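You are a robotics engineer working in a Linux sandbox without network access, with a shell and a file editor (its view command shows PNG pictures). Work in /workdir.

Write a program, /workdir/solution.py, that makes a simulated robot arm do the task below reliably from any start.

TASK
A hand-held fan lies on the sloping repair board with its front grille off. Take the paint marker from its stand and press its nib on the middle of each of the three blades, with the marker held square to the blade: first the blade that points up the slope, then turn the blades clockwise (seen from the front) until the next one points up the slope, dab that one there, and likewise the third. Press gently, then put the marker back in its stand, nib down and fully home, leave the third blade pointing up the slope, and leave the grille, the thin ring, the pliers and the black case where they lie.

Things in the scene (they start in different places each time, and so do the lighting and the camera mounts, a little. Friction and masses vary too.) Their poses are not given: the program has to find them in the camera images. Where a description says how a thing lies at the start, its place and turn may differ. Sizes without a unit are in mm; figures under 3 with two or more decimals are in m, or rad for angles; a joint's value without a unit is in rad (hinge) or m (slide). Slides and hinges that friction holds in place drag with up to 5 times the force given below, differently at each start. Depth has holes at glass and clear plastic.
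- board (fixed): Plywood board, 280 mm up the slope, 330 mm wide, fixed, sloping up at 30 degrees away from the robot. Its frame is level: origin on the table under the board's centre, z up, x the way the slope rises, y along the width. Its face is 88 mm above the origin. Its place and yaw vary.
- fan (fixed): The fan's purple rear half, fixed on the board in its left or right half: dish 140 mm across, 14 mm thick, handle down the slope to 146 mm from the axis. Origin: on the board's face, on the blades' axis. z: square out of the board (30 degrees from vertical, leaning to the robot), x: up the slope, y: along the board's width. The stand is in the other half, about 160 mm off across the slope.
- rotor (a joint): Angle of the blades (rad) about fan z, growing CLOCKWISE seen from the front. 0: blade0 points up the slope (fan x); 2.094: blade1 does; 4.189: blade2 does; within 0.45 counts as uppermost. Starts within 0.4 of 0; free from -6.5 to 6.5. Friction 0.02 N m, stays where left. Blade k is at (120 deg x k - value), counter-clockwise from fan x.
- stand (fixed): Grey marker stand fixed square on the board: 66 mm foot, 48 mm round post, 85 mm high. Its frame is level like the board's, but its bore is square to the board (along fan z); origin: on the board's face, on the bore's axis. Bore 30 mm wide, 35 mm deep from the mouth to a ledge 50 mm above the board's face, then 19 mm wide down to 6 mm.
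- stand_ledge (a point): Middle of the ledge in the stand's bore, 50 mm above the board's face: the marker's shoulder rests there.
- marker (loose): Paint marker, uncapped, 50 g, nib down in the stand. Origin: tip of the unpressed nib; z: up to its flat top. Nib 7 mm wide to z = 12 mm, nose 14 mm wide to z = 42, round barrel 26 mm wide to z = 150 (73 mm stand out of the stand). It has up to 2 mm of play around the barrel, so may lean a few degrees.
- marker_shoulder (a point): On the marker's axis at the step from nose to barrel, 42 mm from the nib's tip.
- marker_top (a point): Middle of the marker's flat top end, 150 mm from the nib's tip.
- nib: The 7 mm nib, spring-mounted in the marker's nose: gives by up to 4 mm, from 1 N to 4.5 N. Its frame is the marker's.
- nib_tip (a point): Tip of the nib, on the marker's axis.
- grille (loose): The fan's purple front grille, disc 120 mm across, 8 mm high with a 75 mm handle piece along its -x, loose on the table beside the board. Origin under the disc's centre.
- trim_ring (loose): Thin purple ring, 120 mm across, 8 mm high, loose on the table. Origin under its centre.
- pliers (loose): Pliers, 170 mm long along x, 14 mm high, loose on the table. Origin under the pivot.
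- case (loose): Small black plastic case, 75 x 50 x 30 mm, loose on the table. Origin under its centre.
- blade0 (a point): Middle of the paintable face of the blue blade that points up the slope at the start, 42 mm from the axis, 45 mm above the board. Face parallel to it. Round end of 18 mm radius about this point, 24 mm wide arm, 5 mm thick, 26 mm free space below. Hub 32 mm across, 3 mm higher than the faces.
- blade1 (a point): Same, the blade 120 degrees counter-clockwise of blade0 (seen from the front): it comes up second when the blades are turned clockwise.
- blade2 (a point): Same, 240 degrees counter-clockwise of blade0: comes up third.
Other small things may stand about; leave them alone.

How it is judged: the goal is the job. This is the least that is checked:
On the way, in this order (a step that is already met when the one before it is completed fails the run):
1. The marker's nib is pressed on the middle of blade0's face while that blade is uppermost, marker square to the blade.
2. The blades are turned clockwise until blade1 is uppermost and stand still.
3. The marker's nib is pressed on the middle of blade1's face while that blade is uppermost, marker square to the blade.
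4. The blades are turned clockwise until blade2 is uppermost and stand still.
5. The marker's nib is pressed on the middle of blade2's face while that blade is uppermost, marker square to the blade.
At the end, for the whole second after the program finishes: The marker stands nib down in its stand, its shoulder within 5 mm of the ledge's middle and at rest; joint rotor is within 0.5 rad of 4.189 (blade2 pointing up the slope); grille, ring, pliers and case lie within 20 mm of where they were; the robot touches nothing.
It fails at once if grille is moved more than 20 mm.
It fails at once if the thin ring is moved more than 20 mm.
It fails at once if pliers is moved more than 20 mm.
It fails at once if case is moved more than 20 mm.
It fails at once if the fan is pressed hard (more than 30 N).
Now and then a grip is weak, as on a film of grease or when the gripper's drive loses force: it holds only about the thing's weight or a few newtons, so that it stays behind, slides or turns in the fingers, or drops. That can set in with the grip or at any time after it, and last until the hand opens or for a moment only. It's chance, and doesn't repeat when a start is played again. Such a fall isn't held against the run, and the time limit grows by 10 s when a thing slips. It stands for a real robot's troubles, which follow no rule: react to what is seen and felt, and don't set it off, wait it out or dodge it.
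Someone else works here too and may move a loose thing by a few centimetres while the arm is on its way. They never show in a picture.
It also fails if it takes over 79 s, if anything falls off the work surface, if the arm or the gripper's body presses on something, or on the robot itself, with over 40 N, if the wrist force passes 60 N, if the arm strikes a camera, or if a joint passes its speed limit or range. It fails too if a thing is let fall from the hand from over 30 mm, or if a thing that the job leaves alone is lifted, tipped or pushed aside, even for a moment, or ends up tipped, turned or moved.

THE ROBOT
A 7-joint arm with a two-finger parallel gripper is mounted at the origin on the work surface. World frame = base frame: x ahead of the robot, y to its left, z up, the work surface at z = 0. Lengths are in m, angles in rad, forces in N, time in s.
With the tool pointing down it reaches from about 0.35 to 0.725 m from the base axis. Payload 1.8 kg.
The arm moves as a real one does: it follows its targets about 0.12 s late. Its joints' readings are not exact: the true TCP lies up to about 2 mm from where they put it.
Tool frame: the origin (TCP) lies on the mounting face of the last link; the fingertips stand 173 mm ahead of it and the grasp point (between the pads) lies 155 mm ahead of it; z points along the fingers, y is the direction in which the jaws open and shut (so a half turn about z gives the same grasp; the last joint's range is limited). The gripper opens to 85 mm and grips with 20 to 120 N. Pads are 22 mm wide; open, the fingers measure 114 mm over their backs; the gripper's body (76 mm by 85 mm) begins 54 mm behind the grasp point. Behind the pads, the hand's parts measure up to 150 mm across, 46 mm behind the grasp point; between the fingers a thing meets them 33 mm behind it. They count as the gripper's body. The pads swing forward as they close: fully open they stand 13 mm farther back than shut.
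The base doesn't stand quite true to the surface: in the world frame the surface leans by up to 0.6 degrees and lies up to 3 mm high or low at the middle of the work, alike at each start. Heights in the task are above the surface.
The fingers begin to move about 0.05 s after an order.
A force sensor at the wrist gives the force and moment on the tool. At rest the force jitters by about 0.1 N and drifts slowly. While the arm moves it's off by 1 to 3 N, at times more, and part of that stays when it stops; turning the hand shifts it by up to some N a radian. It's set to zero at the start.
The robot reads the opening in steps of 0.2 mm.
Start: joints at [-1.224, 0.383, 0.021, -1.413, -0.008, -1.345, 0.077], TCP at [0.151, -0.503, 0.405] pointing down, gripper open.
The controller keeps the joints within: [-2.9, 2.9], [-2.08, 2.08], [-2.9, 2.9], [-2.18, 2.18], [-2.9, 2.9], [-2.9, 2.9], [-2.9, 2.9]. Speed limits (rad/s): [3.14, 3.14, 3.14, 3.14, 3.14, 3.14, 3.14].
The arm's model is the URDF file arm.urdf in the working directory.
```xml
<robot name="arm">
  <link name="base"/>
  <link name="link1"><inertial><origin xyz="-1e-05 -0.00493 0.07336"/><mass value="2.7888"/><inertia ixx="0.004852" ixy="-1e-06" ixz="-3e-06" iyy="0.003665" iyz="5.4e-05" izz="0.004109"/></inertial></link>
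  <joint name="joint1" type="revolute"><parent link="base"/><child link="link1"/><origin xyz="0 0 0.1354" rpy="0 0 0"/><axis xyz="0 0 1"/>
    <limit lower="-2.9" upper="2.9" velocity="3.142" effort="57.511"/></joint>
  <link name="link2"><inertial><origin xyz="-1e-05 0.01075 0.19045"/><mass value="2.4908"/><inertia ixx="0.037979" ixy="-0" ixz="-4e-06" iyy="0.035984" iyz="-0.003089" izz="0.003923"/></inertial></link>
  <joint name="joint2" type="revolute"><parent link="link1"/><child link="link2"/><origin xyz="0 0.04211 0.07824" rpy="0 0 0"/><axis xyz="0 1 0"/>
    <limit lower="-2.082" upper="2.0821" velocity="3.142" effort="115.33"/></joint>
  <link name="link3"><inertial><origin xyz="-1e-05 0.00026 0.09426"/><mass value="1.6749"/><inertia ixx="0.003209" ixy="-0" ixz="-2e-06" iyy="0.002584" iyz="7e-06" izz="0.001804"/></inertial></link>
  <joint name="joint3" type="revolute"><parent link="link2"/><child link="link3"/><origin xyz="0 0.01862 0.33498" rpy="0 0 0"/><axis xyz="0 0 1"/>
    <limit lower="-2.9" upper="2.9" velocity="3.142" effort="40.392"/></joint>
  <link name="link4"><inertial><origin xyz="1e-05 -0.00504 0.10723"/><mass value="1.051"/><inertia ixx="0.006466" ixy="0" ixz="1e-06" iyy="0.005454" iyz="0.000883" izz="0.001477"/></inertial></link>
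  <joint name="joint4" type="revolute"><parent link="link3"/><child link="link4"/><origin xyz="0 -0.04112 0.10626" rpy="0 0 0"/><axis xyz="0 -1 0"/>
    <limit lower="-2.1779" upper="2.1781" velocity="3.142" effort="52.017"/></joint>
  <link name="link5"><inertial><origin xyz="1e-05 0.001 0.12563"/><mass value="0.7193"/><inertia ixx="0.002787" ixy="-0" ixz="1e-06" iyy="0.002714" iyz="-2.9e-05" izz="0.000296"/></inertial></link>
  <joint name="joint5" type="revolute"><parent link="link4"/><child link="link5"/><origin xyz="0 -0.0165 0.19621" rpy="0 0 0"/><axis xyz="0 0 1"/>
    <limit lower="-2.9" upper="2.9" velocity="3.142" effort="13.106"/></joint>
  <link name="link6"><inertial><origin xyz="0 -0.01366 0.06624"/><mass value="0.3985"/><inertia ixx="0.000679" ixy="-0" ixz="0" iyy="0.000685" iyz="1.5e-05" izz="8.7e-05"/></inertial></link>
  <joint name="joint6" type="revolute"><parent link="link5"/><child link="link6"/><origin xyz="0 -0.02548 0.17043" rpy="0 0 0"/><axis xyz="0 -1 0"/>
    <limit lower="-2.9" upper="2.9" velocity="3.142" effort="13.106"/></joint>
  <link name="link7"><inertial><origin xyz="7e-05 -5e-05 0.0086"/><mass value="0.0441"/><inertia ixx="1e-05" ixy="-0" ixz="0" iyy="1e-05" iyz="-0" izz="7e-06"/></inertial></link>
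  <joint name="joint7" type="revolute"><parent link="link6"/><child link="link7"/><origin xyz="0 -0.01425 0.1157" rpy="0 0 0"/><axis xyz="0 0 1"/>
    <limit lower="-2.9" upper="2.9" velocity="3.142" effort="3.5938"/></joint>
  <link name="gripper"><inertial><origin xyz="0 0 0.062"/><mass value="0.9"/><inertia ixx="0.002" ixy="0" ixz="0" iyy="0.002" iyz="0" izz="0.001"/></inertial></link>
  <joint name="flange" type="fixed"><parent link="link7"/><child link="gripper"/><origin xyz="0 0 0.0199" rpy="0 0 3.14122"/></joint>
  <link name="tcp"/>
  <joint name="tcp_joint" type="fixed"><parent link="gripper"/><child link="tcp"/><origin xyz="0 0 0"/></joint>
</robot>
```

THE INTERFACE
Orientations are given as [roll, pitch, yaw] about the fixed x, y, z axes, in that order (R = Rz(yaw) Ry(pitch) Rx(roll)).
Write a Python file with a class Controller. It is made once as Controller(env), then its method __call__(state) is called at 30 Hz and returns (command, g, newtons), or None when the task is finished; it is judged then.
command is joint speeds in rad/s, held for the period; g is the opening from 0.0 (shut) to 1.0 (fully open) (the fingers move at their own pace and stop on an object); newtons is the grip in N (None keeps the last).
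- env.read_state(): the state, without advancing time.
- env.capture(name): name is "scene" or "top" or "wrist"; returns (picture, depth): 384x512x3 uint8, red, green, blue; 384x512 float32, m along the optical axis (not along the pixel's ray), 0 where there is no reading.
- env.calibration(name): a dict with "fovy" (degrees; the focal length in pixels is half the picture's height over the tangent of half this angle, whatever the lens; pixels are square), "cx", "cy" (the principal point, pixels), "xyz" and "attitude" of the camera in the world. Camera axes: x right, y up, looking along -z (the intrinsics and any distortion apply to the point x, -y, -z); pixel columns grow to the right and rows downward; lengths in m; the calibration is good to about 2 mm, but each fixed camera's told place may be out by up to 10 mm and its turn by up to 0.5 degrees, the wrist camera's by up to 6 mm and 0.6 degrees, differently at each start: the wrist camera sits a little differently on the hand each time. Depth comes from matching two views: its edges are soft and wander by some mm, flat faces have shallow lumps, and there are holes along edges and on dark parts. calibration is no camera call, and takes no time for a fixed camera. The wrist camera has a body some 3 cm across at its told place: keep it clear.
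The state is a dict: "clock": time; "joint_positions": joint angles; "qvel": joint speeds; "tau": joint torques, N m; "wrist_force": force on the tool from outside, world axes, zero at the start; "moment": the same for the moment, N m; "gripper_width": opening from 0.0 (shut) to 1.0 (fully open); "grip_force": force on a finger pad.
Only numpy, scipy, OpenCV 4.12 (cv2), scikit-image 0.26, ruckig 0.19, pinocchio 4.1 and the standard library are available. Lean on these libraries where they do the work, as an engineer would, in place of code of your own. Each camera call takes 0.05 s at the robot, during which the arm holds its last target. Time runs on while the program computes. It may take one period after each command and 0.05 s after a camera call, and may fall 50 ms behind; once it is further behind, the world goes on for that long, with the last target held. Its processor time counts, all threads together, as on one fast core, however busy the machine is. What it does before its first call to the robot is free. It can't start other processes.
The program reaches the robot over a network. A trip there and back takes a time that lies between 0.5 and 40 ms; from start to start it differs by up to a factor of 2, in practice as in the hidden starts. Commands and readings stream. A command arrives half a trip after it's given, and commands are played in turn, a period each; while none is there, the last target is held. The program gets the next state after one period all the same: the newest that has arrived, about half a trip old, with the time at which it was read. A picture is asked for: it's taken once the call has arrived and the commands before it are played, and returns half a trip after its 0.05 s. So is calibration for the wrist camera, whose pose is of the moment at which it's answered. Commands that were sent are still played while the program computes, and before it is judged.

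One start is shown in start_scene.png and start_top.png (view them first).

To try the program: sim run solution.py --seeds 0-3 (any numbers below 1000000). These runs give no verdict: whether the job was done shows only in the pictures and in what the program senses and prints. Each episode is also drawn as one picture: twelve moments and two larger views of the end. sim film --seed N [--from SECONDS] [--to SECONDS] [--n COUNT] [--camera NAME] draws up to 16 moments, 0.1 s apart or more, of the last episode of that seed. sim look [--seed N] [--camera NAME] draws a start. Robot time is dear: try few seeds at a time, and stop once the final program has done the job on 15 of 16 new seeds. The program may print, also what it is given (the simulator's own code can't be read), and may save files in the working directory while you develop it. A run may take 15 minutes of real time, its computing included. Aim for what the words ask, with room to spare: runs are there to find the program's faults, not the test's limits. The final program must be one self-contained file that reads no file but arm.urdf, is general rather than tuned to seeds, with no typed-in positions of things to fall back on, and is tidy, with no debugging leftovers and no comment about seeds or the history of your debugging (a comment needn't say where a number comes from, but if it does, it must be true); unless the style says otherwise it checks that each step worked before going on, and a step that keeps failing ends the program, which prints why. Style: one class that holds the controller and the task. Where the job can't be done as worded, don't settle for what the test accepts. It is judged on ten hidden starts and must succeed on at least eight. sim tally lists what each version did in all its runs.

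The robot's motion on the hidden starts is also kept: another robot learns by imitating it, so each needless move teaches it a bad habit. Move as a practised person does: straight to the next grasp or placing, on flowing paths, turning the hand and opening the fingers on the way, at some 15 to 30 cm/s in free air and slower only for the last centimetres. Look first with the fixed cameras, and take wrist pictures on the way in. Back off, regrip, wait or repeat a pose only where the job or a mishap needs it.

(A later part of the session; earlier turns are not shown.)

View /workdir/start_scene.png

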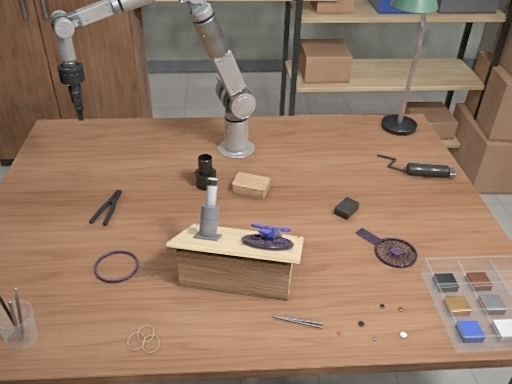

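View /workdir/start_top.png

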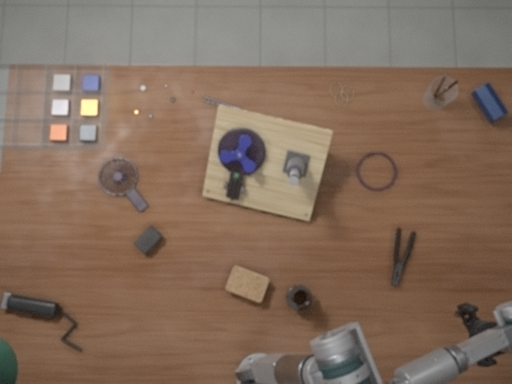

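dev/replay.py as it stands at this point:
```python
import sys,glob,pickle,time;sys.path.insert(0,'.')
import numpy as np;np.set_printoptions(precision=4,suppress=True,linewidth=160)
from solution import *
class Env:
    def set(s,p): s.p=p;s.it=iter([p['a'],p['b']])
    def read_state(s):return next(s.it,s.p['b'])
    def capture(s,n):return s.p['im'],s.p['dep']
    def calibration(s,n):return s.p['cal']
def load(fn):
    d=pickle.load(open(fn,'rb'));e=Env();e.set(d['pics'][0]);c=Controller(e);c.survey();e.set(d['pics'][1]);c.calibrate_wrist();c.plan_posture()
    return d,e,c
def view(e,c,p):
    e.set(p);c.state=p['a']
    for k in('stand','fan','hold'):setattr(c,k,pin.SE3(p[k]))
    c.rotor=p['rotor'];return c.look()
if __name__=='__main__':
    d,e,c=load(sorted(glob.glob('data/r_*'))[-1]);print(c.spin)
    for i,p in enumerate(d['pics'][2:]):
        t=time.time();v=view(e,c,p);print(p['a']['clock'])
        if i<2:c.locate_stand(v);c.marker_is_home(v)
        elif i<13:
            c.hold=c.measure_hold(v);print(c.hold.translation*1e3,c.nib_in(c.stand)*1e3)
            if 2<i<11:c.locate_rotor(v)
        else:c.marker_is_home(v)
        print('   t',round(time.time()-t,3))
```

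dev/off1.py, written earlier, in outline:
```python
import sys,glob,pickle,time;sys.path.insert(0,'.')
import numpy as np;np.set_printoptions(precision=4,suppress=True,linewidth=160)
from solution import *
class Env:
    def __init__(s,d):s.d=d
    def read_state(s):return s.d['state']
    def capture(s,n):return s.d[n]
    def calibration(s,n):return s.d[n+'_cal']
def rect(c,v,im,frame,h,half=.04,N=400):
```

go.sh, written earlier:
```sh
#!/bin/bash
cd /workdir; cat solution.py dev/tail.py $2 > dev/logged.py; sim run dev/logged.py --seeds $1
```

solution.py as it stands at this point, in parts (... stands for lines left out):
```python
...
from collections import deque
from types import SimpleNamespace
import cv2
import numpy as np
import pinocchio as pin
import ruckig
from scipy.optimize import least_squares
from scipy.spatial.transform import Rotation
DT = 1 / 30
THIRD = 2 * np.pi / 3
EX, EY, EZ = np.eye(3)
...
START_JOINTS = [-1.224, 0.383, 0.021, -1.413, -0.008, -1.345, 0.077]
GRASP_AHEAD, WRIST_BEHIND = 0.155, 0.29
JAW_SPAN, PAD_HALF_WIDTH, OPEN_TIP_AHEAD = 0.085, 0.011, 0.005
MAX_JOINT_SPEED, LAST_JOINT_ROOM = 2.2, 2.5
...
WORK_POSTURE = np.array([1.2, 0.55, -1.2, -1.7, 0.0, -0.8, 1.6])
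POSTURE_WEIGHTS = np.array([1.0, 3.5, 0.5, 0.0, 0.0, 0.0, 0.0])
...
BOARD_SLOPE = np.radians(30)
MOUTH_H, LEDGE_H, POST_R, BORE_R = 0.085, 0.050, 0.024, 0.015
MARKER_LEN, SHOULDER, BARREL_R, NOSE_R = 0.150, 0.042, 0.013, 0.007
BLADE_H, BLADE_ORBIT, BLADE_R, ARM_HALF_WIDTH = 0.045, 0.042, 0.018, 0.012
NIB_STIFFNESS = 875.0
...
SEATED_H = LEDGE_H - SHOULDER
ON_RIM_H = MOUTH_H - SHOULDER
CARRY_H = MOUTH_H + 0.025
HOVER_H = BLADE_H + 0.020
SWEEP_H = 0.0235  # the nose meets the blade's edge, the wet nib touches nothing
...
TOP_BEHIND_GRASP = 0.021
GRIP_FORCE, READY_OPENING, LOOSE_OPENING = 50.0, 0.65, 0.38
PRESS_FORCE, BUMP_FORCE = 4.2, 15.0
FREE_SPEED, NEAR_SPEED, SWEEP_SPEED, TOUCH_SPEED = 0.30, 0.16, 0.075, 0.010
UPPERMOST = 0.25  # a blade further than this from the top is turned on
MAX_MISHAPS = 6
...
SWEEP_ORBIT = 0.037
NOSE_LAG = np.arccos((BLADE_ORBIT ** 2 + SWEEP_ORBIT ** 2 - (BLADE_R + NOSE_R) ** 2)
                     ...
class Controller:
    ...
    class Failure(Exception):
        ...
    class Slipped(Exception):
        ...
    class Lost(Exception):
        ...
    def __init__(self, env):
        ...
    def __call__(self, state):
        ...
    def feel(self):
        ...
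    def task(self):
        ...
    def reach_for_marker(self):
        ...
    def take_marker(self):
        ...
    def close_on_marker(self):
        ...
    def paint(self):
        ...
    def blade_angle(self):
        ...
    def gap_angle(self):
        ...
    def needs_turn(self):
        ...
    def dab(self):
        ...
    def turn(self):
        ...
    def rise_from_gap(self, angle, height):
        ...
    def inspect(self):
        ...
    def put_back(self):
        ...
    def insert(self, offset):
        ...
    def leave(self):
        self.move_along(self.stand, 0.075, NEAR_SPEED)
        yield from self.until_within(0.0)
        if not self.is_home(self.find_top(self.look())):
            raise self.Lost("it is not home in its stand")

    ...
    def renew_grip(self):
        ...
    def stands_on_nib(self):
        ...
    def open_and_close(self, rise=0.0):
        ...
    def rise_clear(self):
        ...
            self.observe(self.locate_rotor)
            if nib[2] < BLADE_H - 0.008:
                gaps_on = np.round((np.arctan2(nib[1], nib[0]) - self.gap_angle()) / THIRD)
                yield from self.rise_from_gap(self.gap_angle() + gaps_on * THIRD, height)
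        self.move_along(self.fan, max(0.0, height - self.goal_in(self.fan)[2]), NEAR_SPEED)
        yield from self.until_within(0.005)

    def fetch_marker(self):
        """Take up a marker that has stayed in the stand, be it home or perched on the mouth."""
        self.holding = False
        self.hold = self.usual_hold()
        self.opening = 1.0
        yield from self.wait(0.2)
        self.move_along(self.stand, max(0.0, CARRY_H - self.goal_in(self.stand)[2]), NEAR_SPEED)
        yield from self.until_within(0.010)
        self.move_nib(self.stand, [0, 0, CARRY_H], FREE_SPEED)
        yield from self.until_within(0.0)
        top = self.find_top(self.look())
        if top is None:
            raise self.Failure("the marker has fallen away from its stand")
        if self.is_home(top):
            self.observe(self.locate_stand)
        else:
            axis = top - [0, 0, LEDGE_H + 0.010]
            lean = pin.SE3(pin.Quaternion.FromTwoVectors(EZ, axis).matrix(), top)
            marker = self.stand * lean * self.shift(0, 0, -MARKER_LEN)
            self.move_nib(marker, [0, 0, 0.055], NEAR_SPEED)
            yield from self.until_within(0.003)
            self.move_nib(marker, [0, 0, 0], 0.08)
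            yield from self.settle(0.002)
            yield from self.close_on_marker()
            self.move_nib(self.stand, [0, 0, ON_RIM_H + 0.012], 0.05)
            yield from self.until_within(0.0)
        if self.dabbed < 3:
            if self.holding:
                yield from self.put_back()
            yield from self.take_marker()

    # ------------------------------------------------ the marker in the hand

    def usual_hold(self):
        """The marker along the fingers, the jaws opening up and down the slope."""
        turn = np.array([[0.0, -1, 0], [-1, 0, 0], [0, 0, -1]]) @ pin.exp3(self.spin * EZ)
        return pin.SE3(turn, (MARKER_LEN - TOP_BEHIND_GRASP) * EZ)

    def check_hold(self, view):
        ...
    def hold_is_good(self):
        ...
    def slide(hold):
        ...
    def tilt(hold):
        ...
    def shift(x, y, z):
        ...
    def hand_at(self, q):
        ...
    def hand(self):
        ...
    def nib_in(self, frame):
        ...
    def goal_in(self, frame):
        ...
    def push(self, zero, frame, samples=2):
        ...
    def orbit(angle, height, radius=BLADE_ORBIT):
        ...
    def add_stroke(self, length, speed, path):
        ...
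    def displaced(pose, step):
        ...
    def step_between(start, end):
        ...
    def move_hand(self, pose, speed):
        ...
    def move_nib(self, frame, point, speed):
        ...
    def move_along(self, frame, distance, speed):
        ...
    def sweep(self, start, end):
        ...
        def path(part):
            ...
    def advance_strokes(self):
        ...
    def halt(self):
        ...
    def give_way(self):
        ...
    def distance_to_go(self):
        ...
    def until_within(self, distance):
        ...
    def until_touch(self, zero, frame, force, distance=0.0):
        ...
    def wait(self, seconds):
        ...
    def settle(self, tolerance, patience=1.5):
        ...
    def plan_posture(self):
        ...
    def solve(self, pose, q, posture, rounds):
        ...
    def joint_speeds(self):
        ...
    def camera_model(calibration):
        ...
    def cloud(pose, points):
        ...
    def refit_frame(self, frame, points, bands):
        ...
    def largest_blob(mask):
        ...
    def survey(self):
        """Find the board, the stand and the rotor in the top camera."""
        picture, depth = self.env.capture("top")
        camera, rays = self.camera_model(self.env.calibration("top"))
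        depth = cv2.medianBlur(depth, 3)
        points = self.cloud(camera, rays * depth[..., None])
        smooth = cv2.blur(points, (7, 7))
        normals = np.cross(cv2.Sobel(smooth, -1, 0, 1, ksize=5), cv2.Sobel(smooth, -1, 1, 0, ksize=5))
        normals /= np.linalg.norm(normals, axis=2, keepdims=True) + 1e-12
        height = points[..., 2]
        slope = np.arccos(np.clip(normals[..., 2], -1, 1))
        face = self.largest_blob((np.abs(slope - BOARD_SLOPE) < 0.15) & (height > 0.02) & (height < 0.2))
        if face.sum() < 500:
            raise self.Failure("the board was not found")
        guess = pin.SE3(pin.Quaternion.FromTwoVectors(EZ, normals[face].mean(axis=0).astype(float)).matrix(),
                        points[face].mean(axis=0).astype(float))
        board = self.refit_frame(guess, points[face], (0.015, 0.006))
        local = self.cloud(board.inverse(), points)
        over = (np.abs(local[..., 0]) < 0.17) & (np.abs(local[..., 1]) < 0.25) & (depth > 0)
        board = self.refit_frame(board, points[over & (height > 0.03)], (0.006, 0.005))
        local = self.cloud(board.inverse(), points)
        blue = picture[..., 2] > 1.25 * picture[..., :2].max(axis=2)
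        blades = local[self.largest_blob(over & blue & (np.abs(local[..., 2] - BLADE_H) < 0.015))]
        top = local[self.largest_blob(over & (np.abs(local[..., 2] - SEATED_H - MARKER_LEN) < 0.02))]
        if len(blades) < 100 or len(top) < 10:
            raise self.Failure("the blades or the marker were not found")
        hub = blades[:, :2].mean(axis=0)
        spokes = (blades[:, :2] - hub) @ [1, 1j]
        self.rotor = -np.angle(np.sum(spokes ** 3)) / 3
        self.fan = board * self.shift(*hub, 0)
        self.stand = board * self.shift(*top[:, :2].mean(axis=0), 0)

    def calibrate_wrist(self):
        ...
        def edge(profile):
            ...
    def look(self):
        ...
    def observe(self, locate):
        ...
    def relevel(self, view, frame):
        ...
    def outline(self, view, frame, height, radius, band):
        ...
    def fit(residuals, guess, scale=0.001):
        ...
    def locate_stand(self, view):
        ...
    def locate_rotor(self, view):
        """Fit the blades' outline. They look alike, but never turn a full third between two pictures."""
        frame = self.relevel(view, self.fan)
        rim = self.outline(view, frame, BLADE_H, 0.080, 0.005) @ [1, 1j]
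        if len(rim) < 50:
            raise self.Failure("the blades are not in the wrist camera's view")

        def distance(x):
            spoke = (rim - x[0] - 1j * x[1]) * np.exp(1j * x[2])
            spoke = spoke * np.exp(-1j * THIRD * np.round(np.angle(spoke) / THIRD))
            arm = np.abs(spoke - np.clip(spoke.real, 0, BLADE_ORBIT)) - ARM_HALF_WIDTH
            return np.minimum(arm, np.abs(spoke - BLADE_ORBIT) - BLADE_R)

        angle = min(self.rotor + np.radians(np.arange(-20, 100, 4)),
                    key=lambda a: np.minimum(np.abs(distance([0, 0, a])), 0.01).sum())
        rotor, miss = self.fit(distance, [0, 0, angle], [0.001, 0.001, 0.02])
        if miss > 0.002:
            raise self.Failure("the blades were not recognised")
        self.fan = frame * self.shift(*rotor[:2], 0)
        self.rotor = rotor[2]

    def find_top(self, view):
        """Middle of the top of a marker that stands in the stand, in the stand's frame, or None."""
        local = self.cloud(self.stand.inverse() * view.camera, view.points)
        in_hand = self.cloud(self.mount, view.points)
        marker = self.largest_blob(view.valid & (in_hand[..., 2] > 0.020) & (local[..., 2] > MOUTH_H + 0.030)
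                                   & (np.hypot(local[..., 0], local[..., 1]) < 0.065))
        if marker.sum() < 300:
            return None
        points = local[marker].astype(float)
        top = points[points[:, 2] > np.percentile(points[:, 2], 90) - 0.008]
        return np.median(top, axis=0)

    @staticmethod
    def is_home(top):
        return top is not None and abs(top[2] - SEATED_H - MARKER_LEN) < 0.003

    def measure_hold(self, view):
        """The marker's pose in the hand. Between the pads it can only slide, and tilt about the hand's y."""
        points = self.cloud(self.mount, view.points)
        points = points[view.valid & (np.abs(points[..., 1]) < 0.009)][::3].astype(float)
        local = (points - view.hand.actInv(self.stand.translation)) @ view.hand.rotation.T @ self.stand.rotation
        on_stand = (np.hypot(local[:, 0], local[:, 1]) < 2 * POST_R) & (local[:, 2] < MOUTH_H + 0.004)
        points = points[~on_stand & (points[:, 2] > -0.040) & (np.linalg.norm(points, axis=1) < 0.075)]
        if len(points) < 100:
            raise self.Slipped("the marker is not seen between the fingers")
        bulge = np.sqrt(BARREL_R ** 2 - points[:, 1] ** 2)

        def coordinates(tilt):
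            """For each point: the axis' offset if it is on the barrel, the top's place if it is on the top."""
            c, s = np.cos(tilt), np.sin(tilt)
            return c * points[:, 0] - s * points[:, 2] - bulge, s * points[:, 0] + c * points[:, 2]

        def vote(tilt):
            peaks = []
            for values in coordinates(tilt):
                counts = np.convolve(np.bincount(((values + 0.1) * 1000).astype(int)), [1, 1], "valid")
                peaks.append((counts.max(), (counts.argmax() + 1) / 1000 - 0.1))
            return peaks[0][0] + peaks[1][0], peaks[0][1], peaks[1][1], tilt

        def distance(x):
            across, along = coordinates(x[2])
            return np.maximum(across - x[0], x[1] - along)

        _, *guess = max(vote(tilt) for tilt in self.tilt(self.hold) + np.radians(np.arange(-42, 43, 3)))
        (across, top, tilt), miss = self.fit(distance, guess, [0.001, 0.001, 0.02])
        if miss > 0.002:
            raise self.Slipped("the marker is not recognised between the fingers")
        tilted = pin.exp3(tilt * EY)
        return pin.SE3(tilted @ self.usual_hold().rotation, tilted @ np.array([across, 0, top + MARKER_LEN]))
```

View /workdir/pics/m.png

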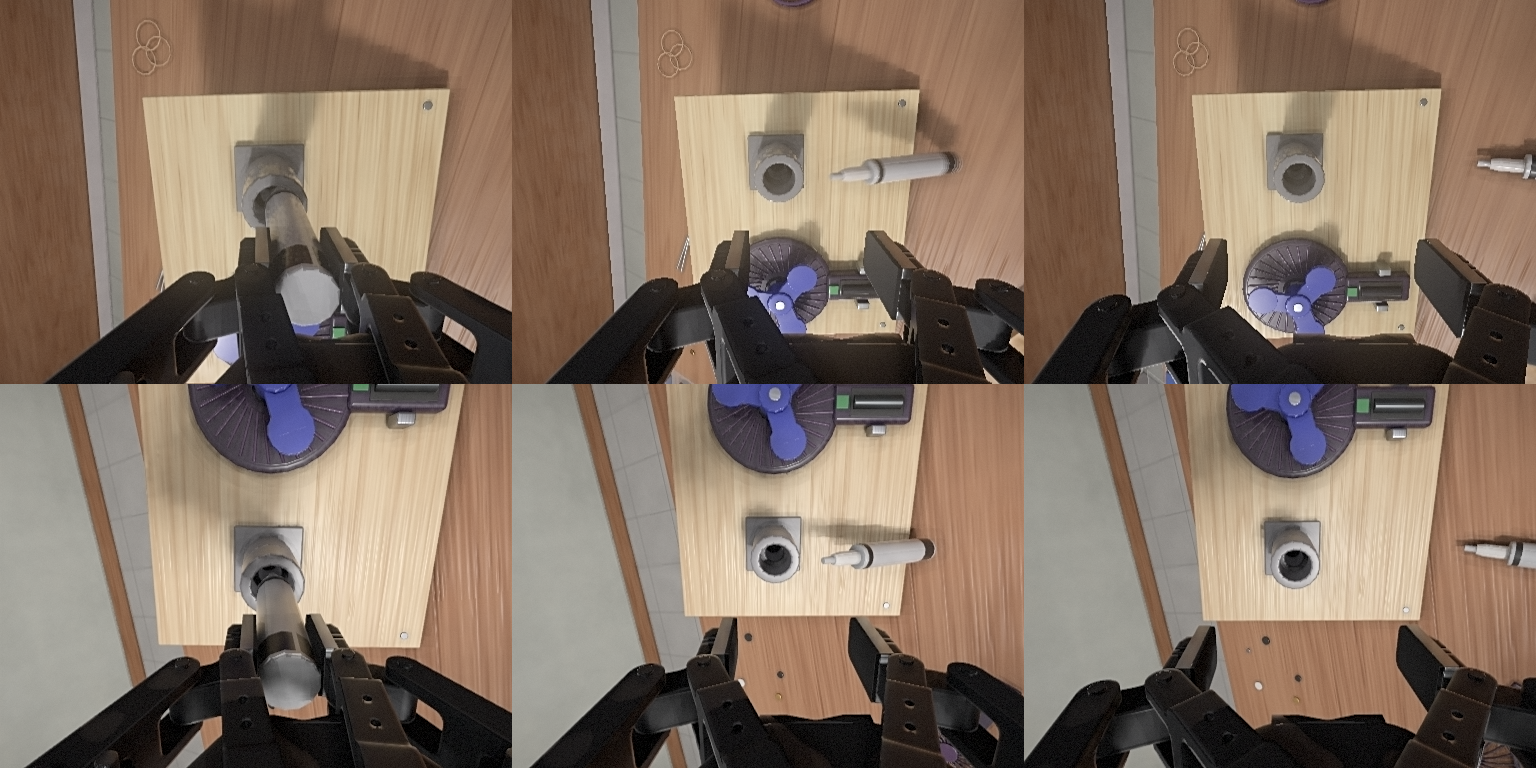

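```bash
cd /workdir; python3 - <<'E'
s=open('solution.py').read()
def rep(a,b):
    global s
    assert s.count(a)==1,(s.count(a),a)
    s=s.replace(a,b)
def block(a,b,new):
    global s
    i=s.index(a);j=s.index(b,i);s=s[:i]+new+s[j:]
block('    def fetch_marker','    # ------------------------------------------------ the marker','''    def fetch_marker(self):
        """Look at the stand from above, and take the marker again if it has stayed there."""
        self.hold = self.usual_hold()
        self.opening = READY_OPENING
        yield from self.wait(0.2)
        self.move_along(self.stand, max(0.0, CARRY_H - self.goal_in(self.stand)[2]), NEAR_SPEED)
        yield from self.until_within(0.010)
        self.move_nib(self.stand, [0, 0, CARRY_H], FREE_SPEED)
        yield from self.until_within(0.0)
        if not self.marker_is_home(self.observe(self.locate_stand)):
            raise self.Failure("the marker has fallen away from its stand")
        if self.dabbed < 3:
            yield from self.take_marker()

''')
rep("if not self.is_home(self.find_top(self.look())):","if not self.marker_is_home(self.look()):")
block('    def find_top','    def measure_hold','''    def marker_is_home(self, view):
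        """Whether a marker stands in the stand with its top as high as when it rests on the ledge."""
        local = self.cloud(self.stand.inverse() * view.camera, view.points)
        beyond_fingers = self.cloud(self.mount, view.points)[..., 2] > 0.020
        marker = self.largest_blob(view.valid & beyond_fingers & (local[..., 2] > MOUTH_H + 0.030)
                                   & (np.hypot(local[..., 0], local[..., 1]) < POST_R))
        return marker.sum() > 300 and abs(np.percentile(local[marker, 2], 80) - SEATED_H - MARKER_LEN) < 0.003

''')
open('solution.py','w').write(s)
E
python3 - <<'E'
import sys;sys.path.insert(0,'/workdir/dev');import os;os.chdir('/workdir')
from replay import *
for f in sorted(glob.glob('data/r_*'))[-14:]:
    d,e,c=load(f);v=view(e,c,d['pics'][-1]);print(c.marker_is_home(v),d['lines'][-1])
E
sim run solution.py --seeds 100-107 | grep -v printed | sed 's/peaks (.*): //'
```

```text
True  43.73 Done: three blades dabbed, the marker is home.
True  28.61 Done: three blades dabbed, the marker is home.
False  13.12 Stopped: the marker has fallen away from its stand
True  28.48 Done: three blades dabbed, the marker is home.
True  37.96 Done: three blades dabbed, the marker is home.
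True  38.73 Done: three blades dabbed, the marker is home.
True  30.72 Done: three blades dabbed, the marker is home.
True  33.51 Done: three blades dabbed, the marker is home.
True  27.86 Done: three blades dabbed, the marker is home.
True  29.73 Done: three blades dabbed, the marker is home.
True  28.54 Done: three blades dabbed, the marker is home.
True  34.89 Done: three blades dabbed, the marker is home.
False   9.34 Stopped: the marker has fallen away from its stand
False  10.11 Stopped: the marker has fallen away from its stand
seed 100: ran (7.31 s)
  {'wrist_N': 3.3, 'joint_speed': 0.49}
    Stopped: the blades were not recognised
seed 101: ran (27.01 s)
  {'wrist_N': 6.24, 'joint_speed': 0.48}
    Blade 0 dabbed with 3.8 N, 0.6 mm from its middle.
    Blade 1 dabbed with 3.7 N, 0.3 mm from its middle.
    Blade 2 dabbed with 4.1 N, 0.6 mm from its middle.
    Done: three blades dabbed, the marker is home.
seed 102: ran (27.63 s)
  {'wrist_N': 4.28, 'joint_speed': 0.55}
    Blade 0 dabbed with 4.2 N, 0.4 mm from its middle.
    Blade 1 dabbed with 4.3 N, 1.0 mm from its middle.
    Blade 2 dabbed with 3.9 N, 1.2 mm from its middle.
    Done: three blades dabbed, the marker is home.
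seed 103: ran (26.67 s)
  {'wrist_N': 3.54, 'joint_speed': 0.38}
    Blade 0 dabbed with 4.2 N, 0.3 mm from its middle.
    Blade 1 dabbed with 3.7 N, 0.4 mm from its middle.
    Blade 2 dabbed with 4.0 N, 0.2 mm from its middle.
    Done: three blades dabbed, the marker is home.
seed 104: ran (27.13 s)
  {'wrist_N': 3.87, 'joint_speed': 0.58}
    Blade 0 dabbed with 3.9 N, 1.2 mm from its middle.
    Blade 1 dabbed with 3.8 N, 0.6 mm from its middle.
    Blade 2 dabbed with 3.9 N, 0.7 mm from its middle.
    Done: three blades dabbed, the marker is home.
seed 105: ran (27.57 s)
  {'wrist_N': 3.78, 'joint_speed': 0.57}
    Blade 0 dabbed with 3.9 N, 1.2 mm from its middle.
    Blade 1 dabbed with 3.9 N, 0.4 mm from its middle.
    Blade 2 dabbed with 3.9 N, 0.9 mm from its middle.
    Done: three blades dabbed, the marker is home.
seed 106: ran (27.03 s)
  {'wrist_N': 4.1, 'joint_speed': 0.44}
    Blade 0 dabbed with 3.9 N, 0.6 mm from its middle.
    Blade 1 dabbed with 4.1 N, 0.5 mm from its middle.
    Blade 2 dabbed with 4.6 N, 0.4 mm from its middle.
    Done: three blades dabbed, the marker is home.
seed 107: ran (26.82 s)
  {'wrist_N': 3.6, 'joint_speed': 0.55}
    Blade 0 dabbed with 3.7 N, 0.1 mm from its middle.
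    Blade 1 dabbed with 3.9 N, 0.5 mm from its middle.
    Blade 2 dabbed with 4.4 N, 0.4 mm from its middle.
    Done: three blades dabbed, the marker is home.
seed 100 drawn, picture: /workdir/pics/film_66_100.png
seed 101 drawn, picture: /workdir/pics/film_66_101.png
seed 102 drawn, picture: /workdir/pics/film_66_102.png
seed 103 drawn, picture: /workdir/pics/film_66_103.png
seed 104 drawn, picture: /workdir/pics/film_66_104.png
seed 105 drawn, picture: /workdir/pics/film_66_105.png
seed 106 drawn, picture: /workdir/pics/film_66_106.png
seed 107 drawn, picture: /workdir/pics/film_66_107.png
8 run
```

```bash
cd /workdir; dev/go.sh 100 | tail -9; python3 - <<'E'
import sys;sys.path.insert(0,'/workdir/dev')
from replay import *
from off1 import rect,dots
d,e,c=load(sorted(glob.glob('data/r_*'))[-1]);print('survey rotor',c.rotor,c.stand.actInv(c.fan.translation))
p=d['pics'][-1];v=view(e,c,p);fr=c.relevel(v,c.fan);print(c.fan.inverse()*fr)
im=rect(c,v,p['im'],fr,.045,.1,500);dots(im,c.outline(v,fr,.045,.08,.005),.1,500)
t=cv2.resize(d['pics'][0]['im'][70:270,160:360,::-1],(500,500))
cv2.imwrite('pics/m.png',np.hstack([t,im,cv2.resize(p['im'][...,::-1],(667,500))]))
E
```

View /workdir/pics/m.png

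```text
seed 100: ran (7.31 s)
  peaks (forces smoothed over 0.04 s; joint_speed as a share of its limit): {'wrist_N': 3.28, 'joint_speed': 0.49}
  printed:
      4.61 hold 0 -0.033 -1.565 -0.365
      5.86 Stopped: the blades were not recognised
    /workdir/data/r_1799221623552113186.pkl
seed 100 drawn, picture: /workdir/pics/film_67_100.png
1 run
survey rotor -0.08160938621882362 [0.0024 0.1486 0.    ]
  R =
    0.999997   -0.0013644   0.00192176
  0.00136594     0.999999 -0.000797451
 -0.00192067  0.000800074     0.999998
  p =  1.46717e-06 -7.49236e-08 -0.000360076
```

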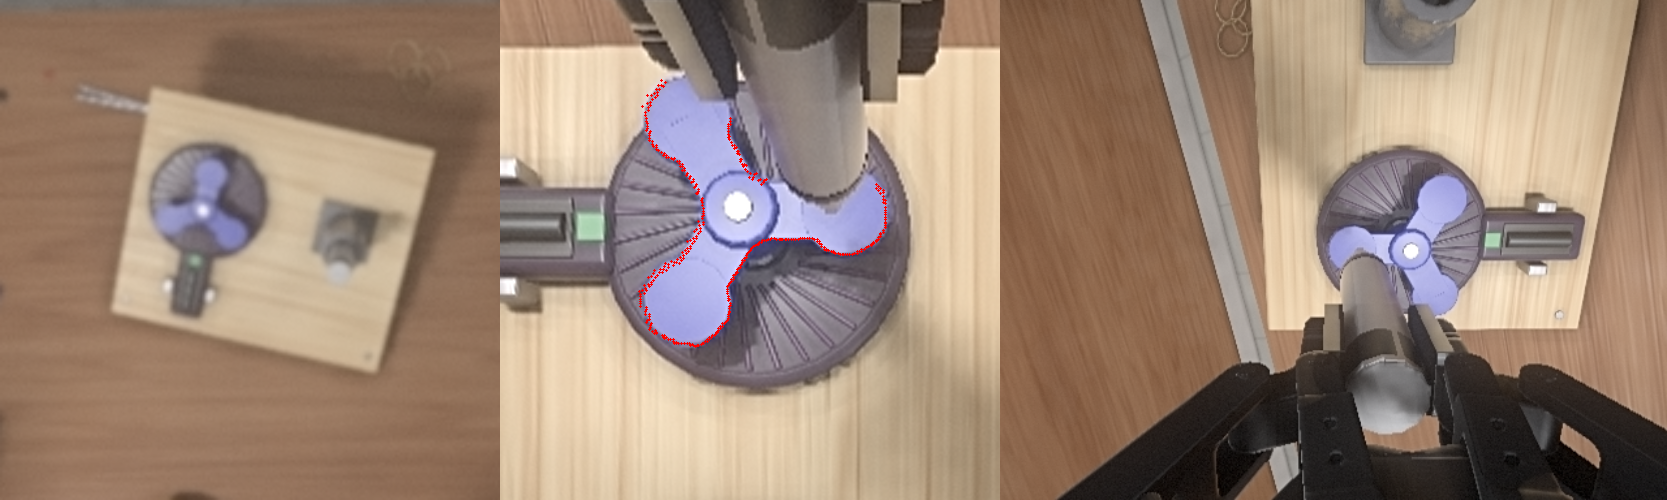

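```bash
cd /workdir; python3 - <<'E'
s=open('solution.py').read()
def rep(a,b):
    global s
    assert s.count(a)==1,(s.count(a),a)
    s=s.replace(a,b)
rep('''        picture, depth = self.env.capture("top")
''','''        depth = self.env.capture("top")[1]
''')
rep('''        blue = picture[..., 2] > 1.25 * picture[..., :2].max(axis=2)
        blades = local[self.largest_blob(over & blue & (np.abs(local[..., 2] - BLADE_H) < 0.015))]
        top = local[self.largest_blob(over & (np.abs(local[..., 2] - SEATED_H - MARKER_LEN) < 0.02))]
        if len(blades) < 100 or len(top) < 10:
            raise self.Failure("the blades or the marker were not found")
''','''        top = local[self.largest_blob(over & (np.abs(local[..., 2] - SEATED_H - MARKER_LEN) < 0.02))]
        if len(top) < 10:
            raise self.Failure("the marker was not found")
        other_half = np.abs(local[..., 1] - top[:, 1].mean()) > 0.07
        blades = local[self.largest_blob(over & other_half & (np.abs(local[..., 2] - BLADE_H) < 0.011))]
        if len(blades) < 100:
            raise self.Failure("the blades were not found")
''')
a=s.index('        def distance(x):\n            spoke');b=s.index('        if miss > 0.002:\n            raise self.Failure("the blades were not rec')
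s=s[:a]+'''        def distance(x, points=rim):
            spoke = (points - x[0] - 1j * x[1]) * np.exp(1j * x[2])
            spoke = spoke * np.exp(-1j * THIRD * np.round(np.angle(spoke) / THIRD))
            arm = np.abs(spoke - np.clip(spoke.real, 0, BLADE_ORBIT)) - ARM_HALF_WIDTH
            return np.minimum(arm, np.abs(spoke - BLADE_ORBIT) - BLADE_R)

        offsets = np.linspace(-0.018, 0.018, 7)
        grid = np.reshape(np.meshgrid(offsets, offsets, self.rotor + np.radians(np.arange(-20, 100, 8))), (3, -1, 1))
        costs = np.minimum(np.abs(distance(grid, rim[::len(rim) // 40])), 0.01).sum(axis=1)
        rotor, miss = self.fit(distance, grid[:, costs.argmin(), 0], [0.001, 0.001, 0.02])
'''+s[b:]
open('solution.py','w').write(s)
E
cat > dev/off3.py <<'E'
import sys;sys.path.insert(0,'dev')
from replay import *
import solution,builtins
seen=set();T=[];bad=0;n=0;rng=np.random.default_rng(0)
for f in sorted(glob.glob('data/r_*'))[::-1]:
    d=pickle.load(open(f,'rb'));key=tuple((d['pics'][0]['cal']['xyz']*1e4).round())
    if key in seen:continue
    seen.add(key);d,e,c=load(f);rel=c.stand.actInv(c.fan.translation);r0=c.rotor;st=c.stand.translation.copy();first=None
    for p in d['pics'][2:]:
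        if p['n']!='wrist' or 'fan' not in p:continue
        v=view(e,c,p)
        if np.hypot(*c.nib_in(c.fan)[:2])>.07:continue
        f0,ro=c.fan.copy(),c.rotor;t=time.time();c.locate_rotor(v);T.append(time.time()-t);ref=(c.fan.translation.copy(),c.rotor)
        if first is None:first=(c.stand.actInv(c.fan.translation),c.rotor)
        for _ in range(2):
            c.fan=pin.SE3(f0.rotation,ref[0])*c.shift(*rng.uniform(-.016,.016,2),0);c.rotor=ro;n+=1
            try:c.locate_rotor(v);bad+=np.linalg.norm(c.fan.translation-ref[0])>.001 or abs(c.rotor-ref[1])>.03
            except c.Failure:bad+=1
    if first:print('hub err',(rel-first[0])[:2]*1e3,'angle %.2f vs %.2f'%(r0,first[1]),'stand err',pin.SE3(d['stand']).actInv(st)*1e3)
print('bad',bad,'of',n,'time',np.median(T),max(T))
E
python3 dev/off3.py
```

```text
hub err [-2.234  -0.2569] angle -0.02 vs 0.00 stand err [ -0.2652 -14.5474  -0.9192]
hub err [ 1.0649 -1.1221] angle -0.02 vs 0.01 stand err [-7.9806 -0.1434  5.1405]
hub err [-4.1687 -0.1052] angle 0.38 vs 0.35 stand err [ 2.132   5.5157 -4.0759]
hub err [ 2.9084 -0.4746] angle 0.09 vs 0.10 stand err [-4.8449 11.6337 -3.206 ]
hub err [-5.6966 -0.1644] angle -0.30 vs -0.33 stand err [15.0756  9.8782 -0.2342]
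hub err [-2.2112 -2.0454] angle -0.27 vs -0.23 stand err [-0.1889 -3.5272  3.5523]
hub err [-0.1383 -4.0725] angle 0.06 vs 0.08 stand err [ 2.8864 -3.0656  2.6914]
hub err [4.3685 0.0828] angle 0.20 vs 0.23 stand err [ 2.2409 -3.5302  0.8469]
hub err [ 1.4982 -4.4344] angle -0.05 vs -0.00 stand err [-3.4491  2.2674 -3.8085]
hub err [ 3.4505 -4.0752] angle 0.30 vs 0.35 stand err [-11.4598  -0.0018  -5.5754]
hub err [ 2.1625 -3.7029] angle 0.09 vs 0.12 stand err [ 4.4505 -5.0342  9.2599]
hub err [ 2.4868 -0.0227] angle 0.12 vs 0.15 stand err [14.9652  5.1557  3.7374]
hub err [0.7858 0.7799] angle -0.10 vs -0.10 stand err [-8.164  18.0526 -2.3041]
hub err [ 0.1455 -1.5355] angle 0.00 vs 0.03 stand err [10.0722  6.275  -0.0976]
bad 0 of 224 time 0.030321121215820312 0.05944418907165527
```

```bash
cd /workdir; f(){ grep -v -e printed -e drawn | sed 's/peaks (.*): //'; }; sim run solution.py --seeds 100 | f; sim run solution.py --seeds 200-207 | f
```

```text
seed 100: ran (26.46 s)
  {'wrist_N': 6.55, 'joint_speed': 0.49}
    Blade 0 dabbed with 4.8 N, 1.2 mm from its middle.
    Blade 1 dabbed with 4.0 N, 0.1 mm from its middle.
    Blade 2 dabbed with 4.4 N, 0.5 mm from its middle.
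    Done: three blades dabbed, the marker is home.
1 run
seed 200: ran (26.48 s, 0.05 s of it while the program computed)
  {'wrist_N': 6.2, 'joint_speed': 0.58}
    Blade 0 dabbed with 3.9 N, 0.6 mm from its middle.
    Blade 1 dabbed with 4.1 N, 0.6 mm from its middle.
    Blade 2 dabbed with 3.8 N, 0.3 mm from its middle.
    Done: three blades dabbed, the marker is home.
seed 201: ran (26.93 s)
  {'wrist_N': 7.4, 'joint_speed': 0.42}
    Blade 0 dabbed with 4.0 N, 0.6 mm from its middle.
    Blade 1 dabbed with 4.0 N, 1.1 mm from its middle.
    Blade 2 dabbed with 4.0 N, 1.2 mm from its middle.
    Done: three blades dabbed, the marker is home.
seed 202: ran (26.87 s)
  {'wrist_N': 5.26, 'joint_speed': 0.6}
    Blade 0 dabbed with 4.0 N, 0.7 mm from its middle.
    Blade 1 dabbed with 4.4 N, 0.3 mm from its middle.
    Blade 2 dabbed with 3.8 N, 0.3 mm from its middle.
    Done: three blades dabbed, the marker is home.
seed 203: ran (27.07 s)
  {'wrist_N': 3.99, 'joint_speed': 0.55}
    Blade 0 dabbed with 4.1 N, 0.8 mm from its middle.
    Blade 1 dabbed with 4.0 N, 0.7 mm from its middle.
    Blade 2 dabbed with 4.4 N, 0.7 mm from its middle.
    Done: three blades dabbed, the marker is home.
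seed 204: ran (26.96 s)
  {'wrist_N': 4.76, 'joint_speed': 0.52}
    Blade 0 dabbed with 4.5 N, 0.9 mm from its middle.
    Blade 1 dabbed with 3.7 N, 0.8 mm from its middle.
    Blade 2 dabbed with 3.9 N, 0.7 mm from its middle.
    Done: three blades dabbed, the marker is home.
seed 205: ran (27.17 s)
  {'wrist_N': 4.0, 'joint_speed': 0.57}
    Blade 0 dabbed with 4.5 N, 0.4 mm from its middle.
    Blade 1 dabbed with 3.8 N, 1.0 mm from its middle.
    Blade 2 dabbed with 3.7 N, 1.0 mm from its middle.
    Done: three blades dabbed, the marker is home.
seed 206: ran (27.39 s)
  {'wrist_N': 4.09, 'joint_speed': 0.5}
    Blade 0 dabbed with 4.2 N, 0.5 mm from its middle.
    Blade 1 dabbed with 3.9 N, 0.4 mm from its middle.
    Blade 2 dabbed with 4.0 N, 0.8 mm from its middle.
    Done: three blades dabbed, the marker is home.
seed 207: ran (26.4 s)
  {'wrist_N': 5.71, 'joint_speed': 0.49}
    Blade 0 dabbed with 3.9 N, 0.4 mm from its middle.
    Blade 1 dabbed with 4.4 N, 0.9 mm from its middle.
    Blade 2 dabbed with 3.8 N, 1.0 mm from its middle.
    Done: three blades dabbed, the marker is home.
8 run
```

```bash
cd /workdir; sim film --seed 204 --from 7 --to 19 --n 16 --camera wrist; ls -t pics/film_*_204.png pics/part_*_204.png | head -2; cp $(ls -t pics/film_*_204.png | head -1) pics/a.png; cp $(ls -t pics/part_*_204.png | head -1) pics/b.png
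```

View /workdir/pics/a.png

View /workdir/pics/b.png

```text
picture: /workdir/pics/part_2_204.png
pics/part_2_204.png
pics/film_76_204.png
```

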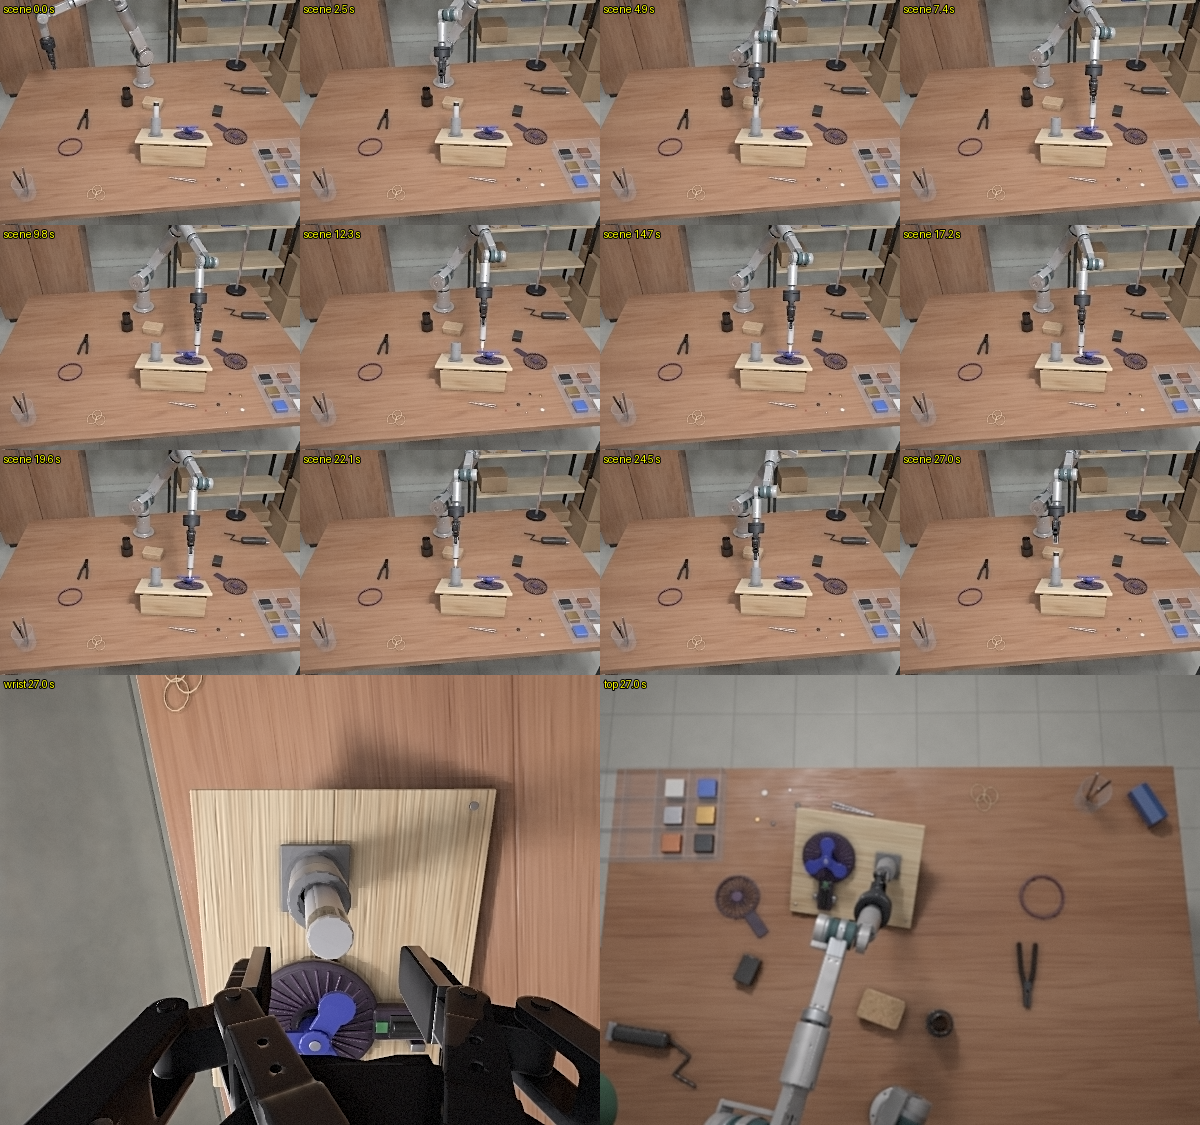

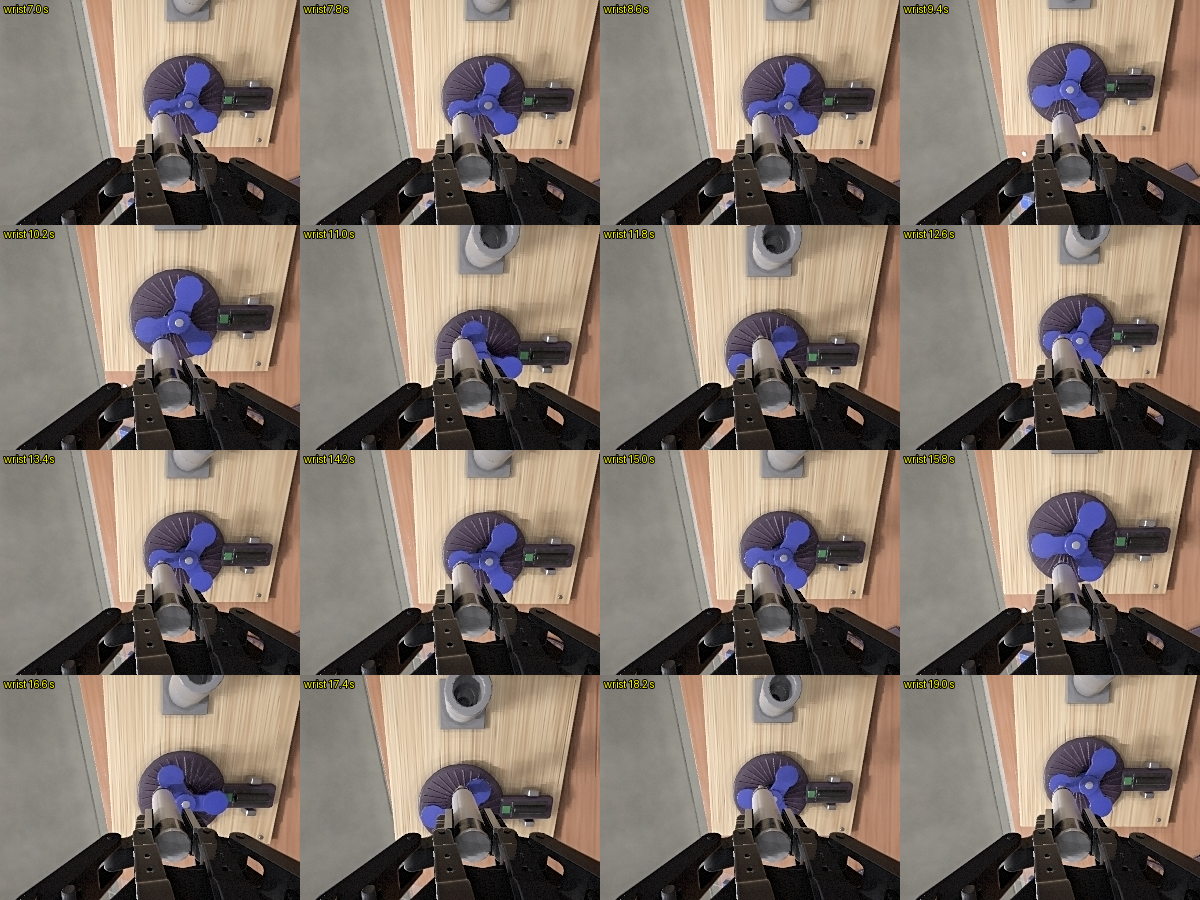

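```bash
cd /workdir; f(){ grep -v -e printed -e drawn | sed 's/peaks (.*): //'; }; sim run solution.py --seeds 208-215 | f; python3 - <<'E'
import glob,cv2,numpy as np,os
T=[cv2.resize(cv2.imread(max(glob.glob(f'/workdir/pics/film_*_{s}.png'),key=os.path.getmtime))[675:],(500,188)) for s in range(200,216)]
cv2.imwrite('/workdir/pics/m.png',np.vstack([np.hstack(T[i:i+4]) for i in range(0,16,4)]))
E
sim tally | tail -8; awk 'length>120' solution.py; python3 -m pyflakes solution.py 2>/dev/null; for c in $(grep -oE '^[A-Z_, ]+ =' solution.py | tr -d '=,'); do n=$(grep -cw $c solution.py); [ $n -lt 2 ] && echo unused $c; done; grep -n -i -E 'seed|debug|open\(' solution.py
```

View /workdir/pics/m.png

```text
seed 208: ran (27.02 s)
  {'wrist_N': 3.62, 'joint_speed': 0.55}
    Blade 0 dabbed with 3.9 N, 0.7 mm from its middle.
    Blade 1 dabbed with 4.1 N, 0.2 mm from its middle.
    Blade 2 dabbed with 4.0 N, 0.7 mm from its middle.
    Done: three blades dabbed, the marker is home.
seed 209: ran (26.92 s)
  {'wrist_N': 4.86, 'joint_speed': 0.54}
    Blade 0 dabbed with 3.6 N, 0.5 mm from its middle.
    Blade 1 dabbed with 4.4 N, 0.1 mm from its middle.
    Blade 2 dabbed with 4.5 N, 0.2 mm from its middle.
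    Done: three blades dabbed, the marker is home.
seed 210: ran (27.63 s)
  {'wrist_N': 5.07, 'joint_speed': 0.58}
    Blade 0 dabbed with 4.2 N, 0.3 mm from its middle.
    Blade 1 dabbed with 3.7 N, 0.5 mm from its middle.
    Blade 2 dabbed with 4.1 N, 0.4 mm from its middle.
    Done: three blades dabbed, the marker is home.
seed 211: ran (27.07 s)
  {'wrist_N': 5.39, 'joint_speed': 0.44}
    Blade 0 dabbed with 4.3 N, 0.5 mm from its middle.
    Blade 1 dabbed with 4.0 N, 1.1 mm from its middle.
    Blade 2 dabbed with 4.0 N, 1.3 mm from its middle.
    Done: three blades dabbed, the marker is home.
seed 212: ran (26.5 s)
  {'wrist_N': 6.45, 'joint_speed': 0.58}
    Blade 0 dabbed with 4.3 N, 0.8 mm from its middle.
    Blade 1 dabbed with 4.8 N, 0.6 mm from its middle.
    Blade 2 dabbed with 3.8 N, 0.6 mm from its middle.
    Done: three blades dabbed, the marker is home.
seed 213: ran (27.33 s)
  {'wrist_N': 7.0, 'joint_speed': 0.53}
    Blade 0 dabbed with 4.3 N, 0.6 mm from its middle.
    Blade 1 dabbed with 4.7 N, 0.3 mm from its middle.
    Blade 2 dabbed with 4.3 N, 0.4 mm from its middle.
    Done: three blades dabbed, the marker is home.
seed 214: ran (27.26 s)
  {'wrist_N': 3.42, 'joint_speed': 0.55}
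    Blade 0 dabbed with 3.9 N, 1.1 mm from its middle.
    Blade 1 dabbed with 4.3 N, 0.2 mm from its middle.
    Blade 2 dabbed with 4.0 N, 0.2 mm from its middle.
    Done: three blades dabbed, the marker is home.
seed 215: ran (26.4 s)
  {'wrist_N': 7.43, 'joint_speed': 0.39}
    Blade 0 dabbed with 3.8 N, 0.6 mm from its middle.
    Blade 1 dabbed with 4.4 N, 0.4 mm from its middle.
    Blade 2 dabbed with 3.8 N, 0.5 mm from its middle.
    Done: three blades dabbed, the marker is home.
8 run
version 10, dev/logged.py: 4 runs, on seeds 11-14; peak wrist force 5 N, highest fall 0 mm, largest shift of a thing to be left alone 0 mm
version 11, dev/logged.py: 6 runs, on seeds 9-14; peak wrist force 16 N, highest fall 870 mm, largest shift of a thing to be left alone 0 mm
version 12, dev/logged.py: 6 runs, on seeds 9-14; peak wrist force 10 N, highest fall 76 mm, largest shift of a thing to be left alone 0 mm
version 13, dev/logged.py: 4 runs, on seeds 9-12; peak wrist force 5 N, highest fall 0 mm, largest shift of a thing to be left alone 0 mm
version 14, dev/logged.py: 2 runs, on seeds 9-10; peak wrist force 13 N, highest fall 133 mm, largest shift of a thing to be left alone 0 mm
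version 15, solution.py: 8 runs, on seeds 100-107; peak wrist force 6 N, highest fall 0 mm, largest shift of a thing to be left alone 0 mm
version 16, dev/logged.py: 1 runs, on seeds 100; peak wrist force 3 N, highest fall 0 mm, largest shift of a thing to be left alone 0 mm
version 17, solution.py as it stands: 17 runs, on seeds 100,200-215; peak wrist force 7 N, highest fall 0 mm, largest shift of a thing to be left alone 0 mm
```

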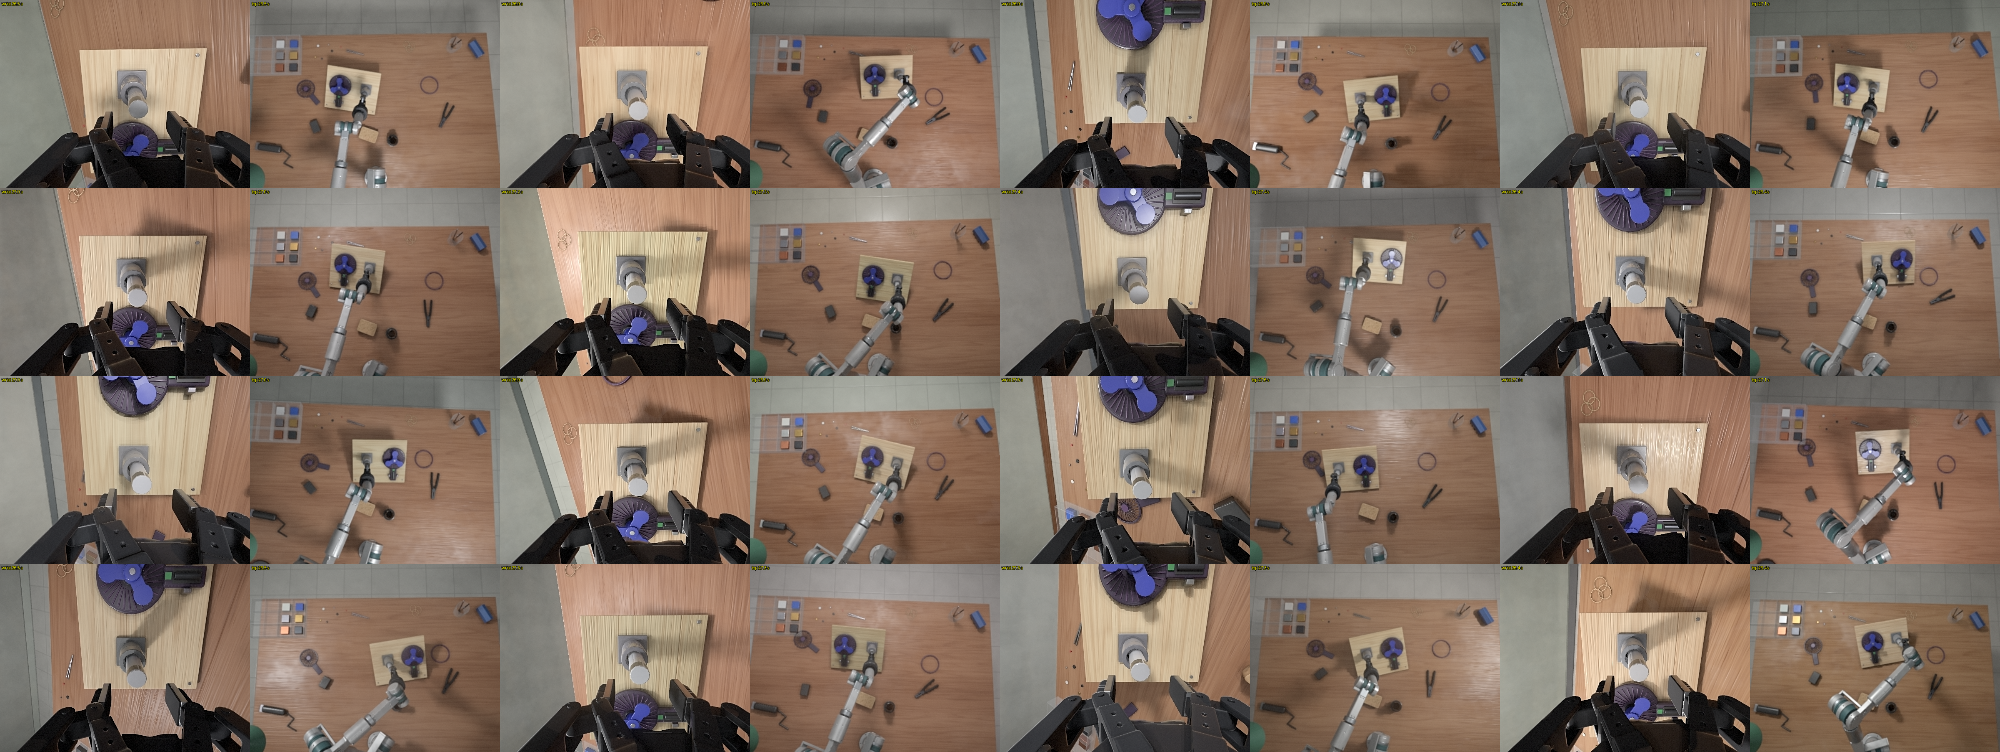

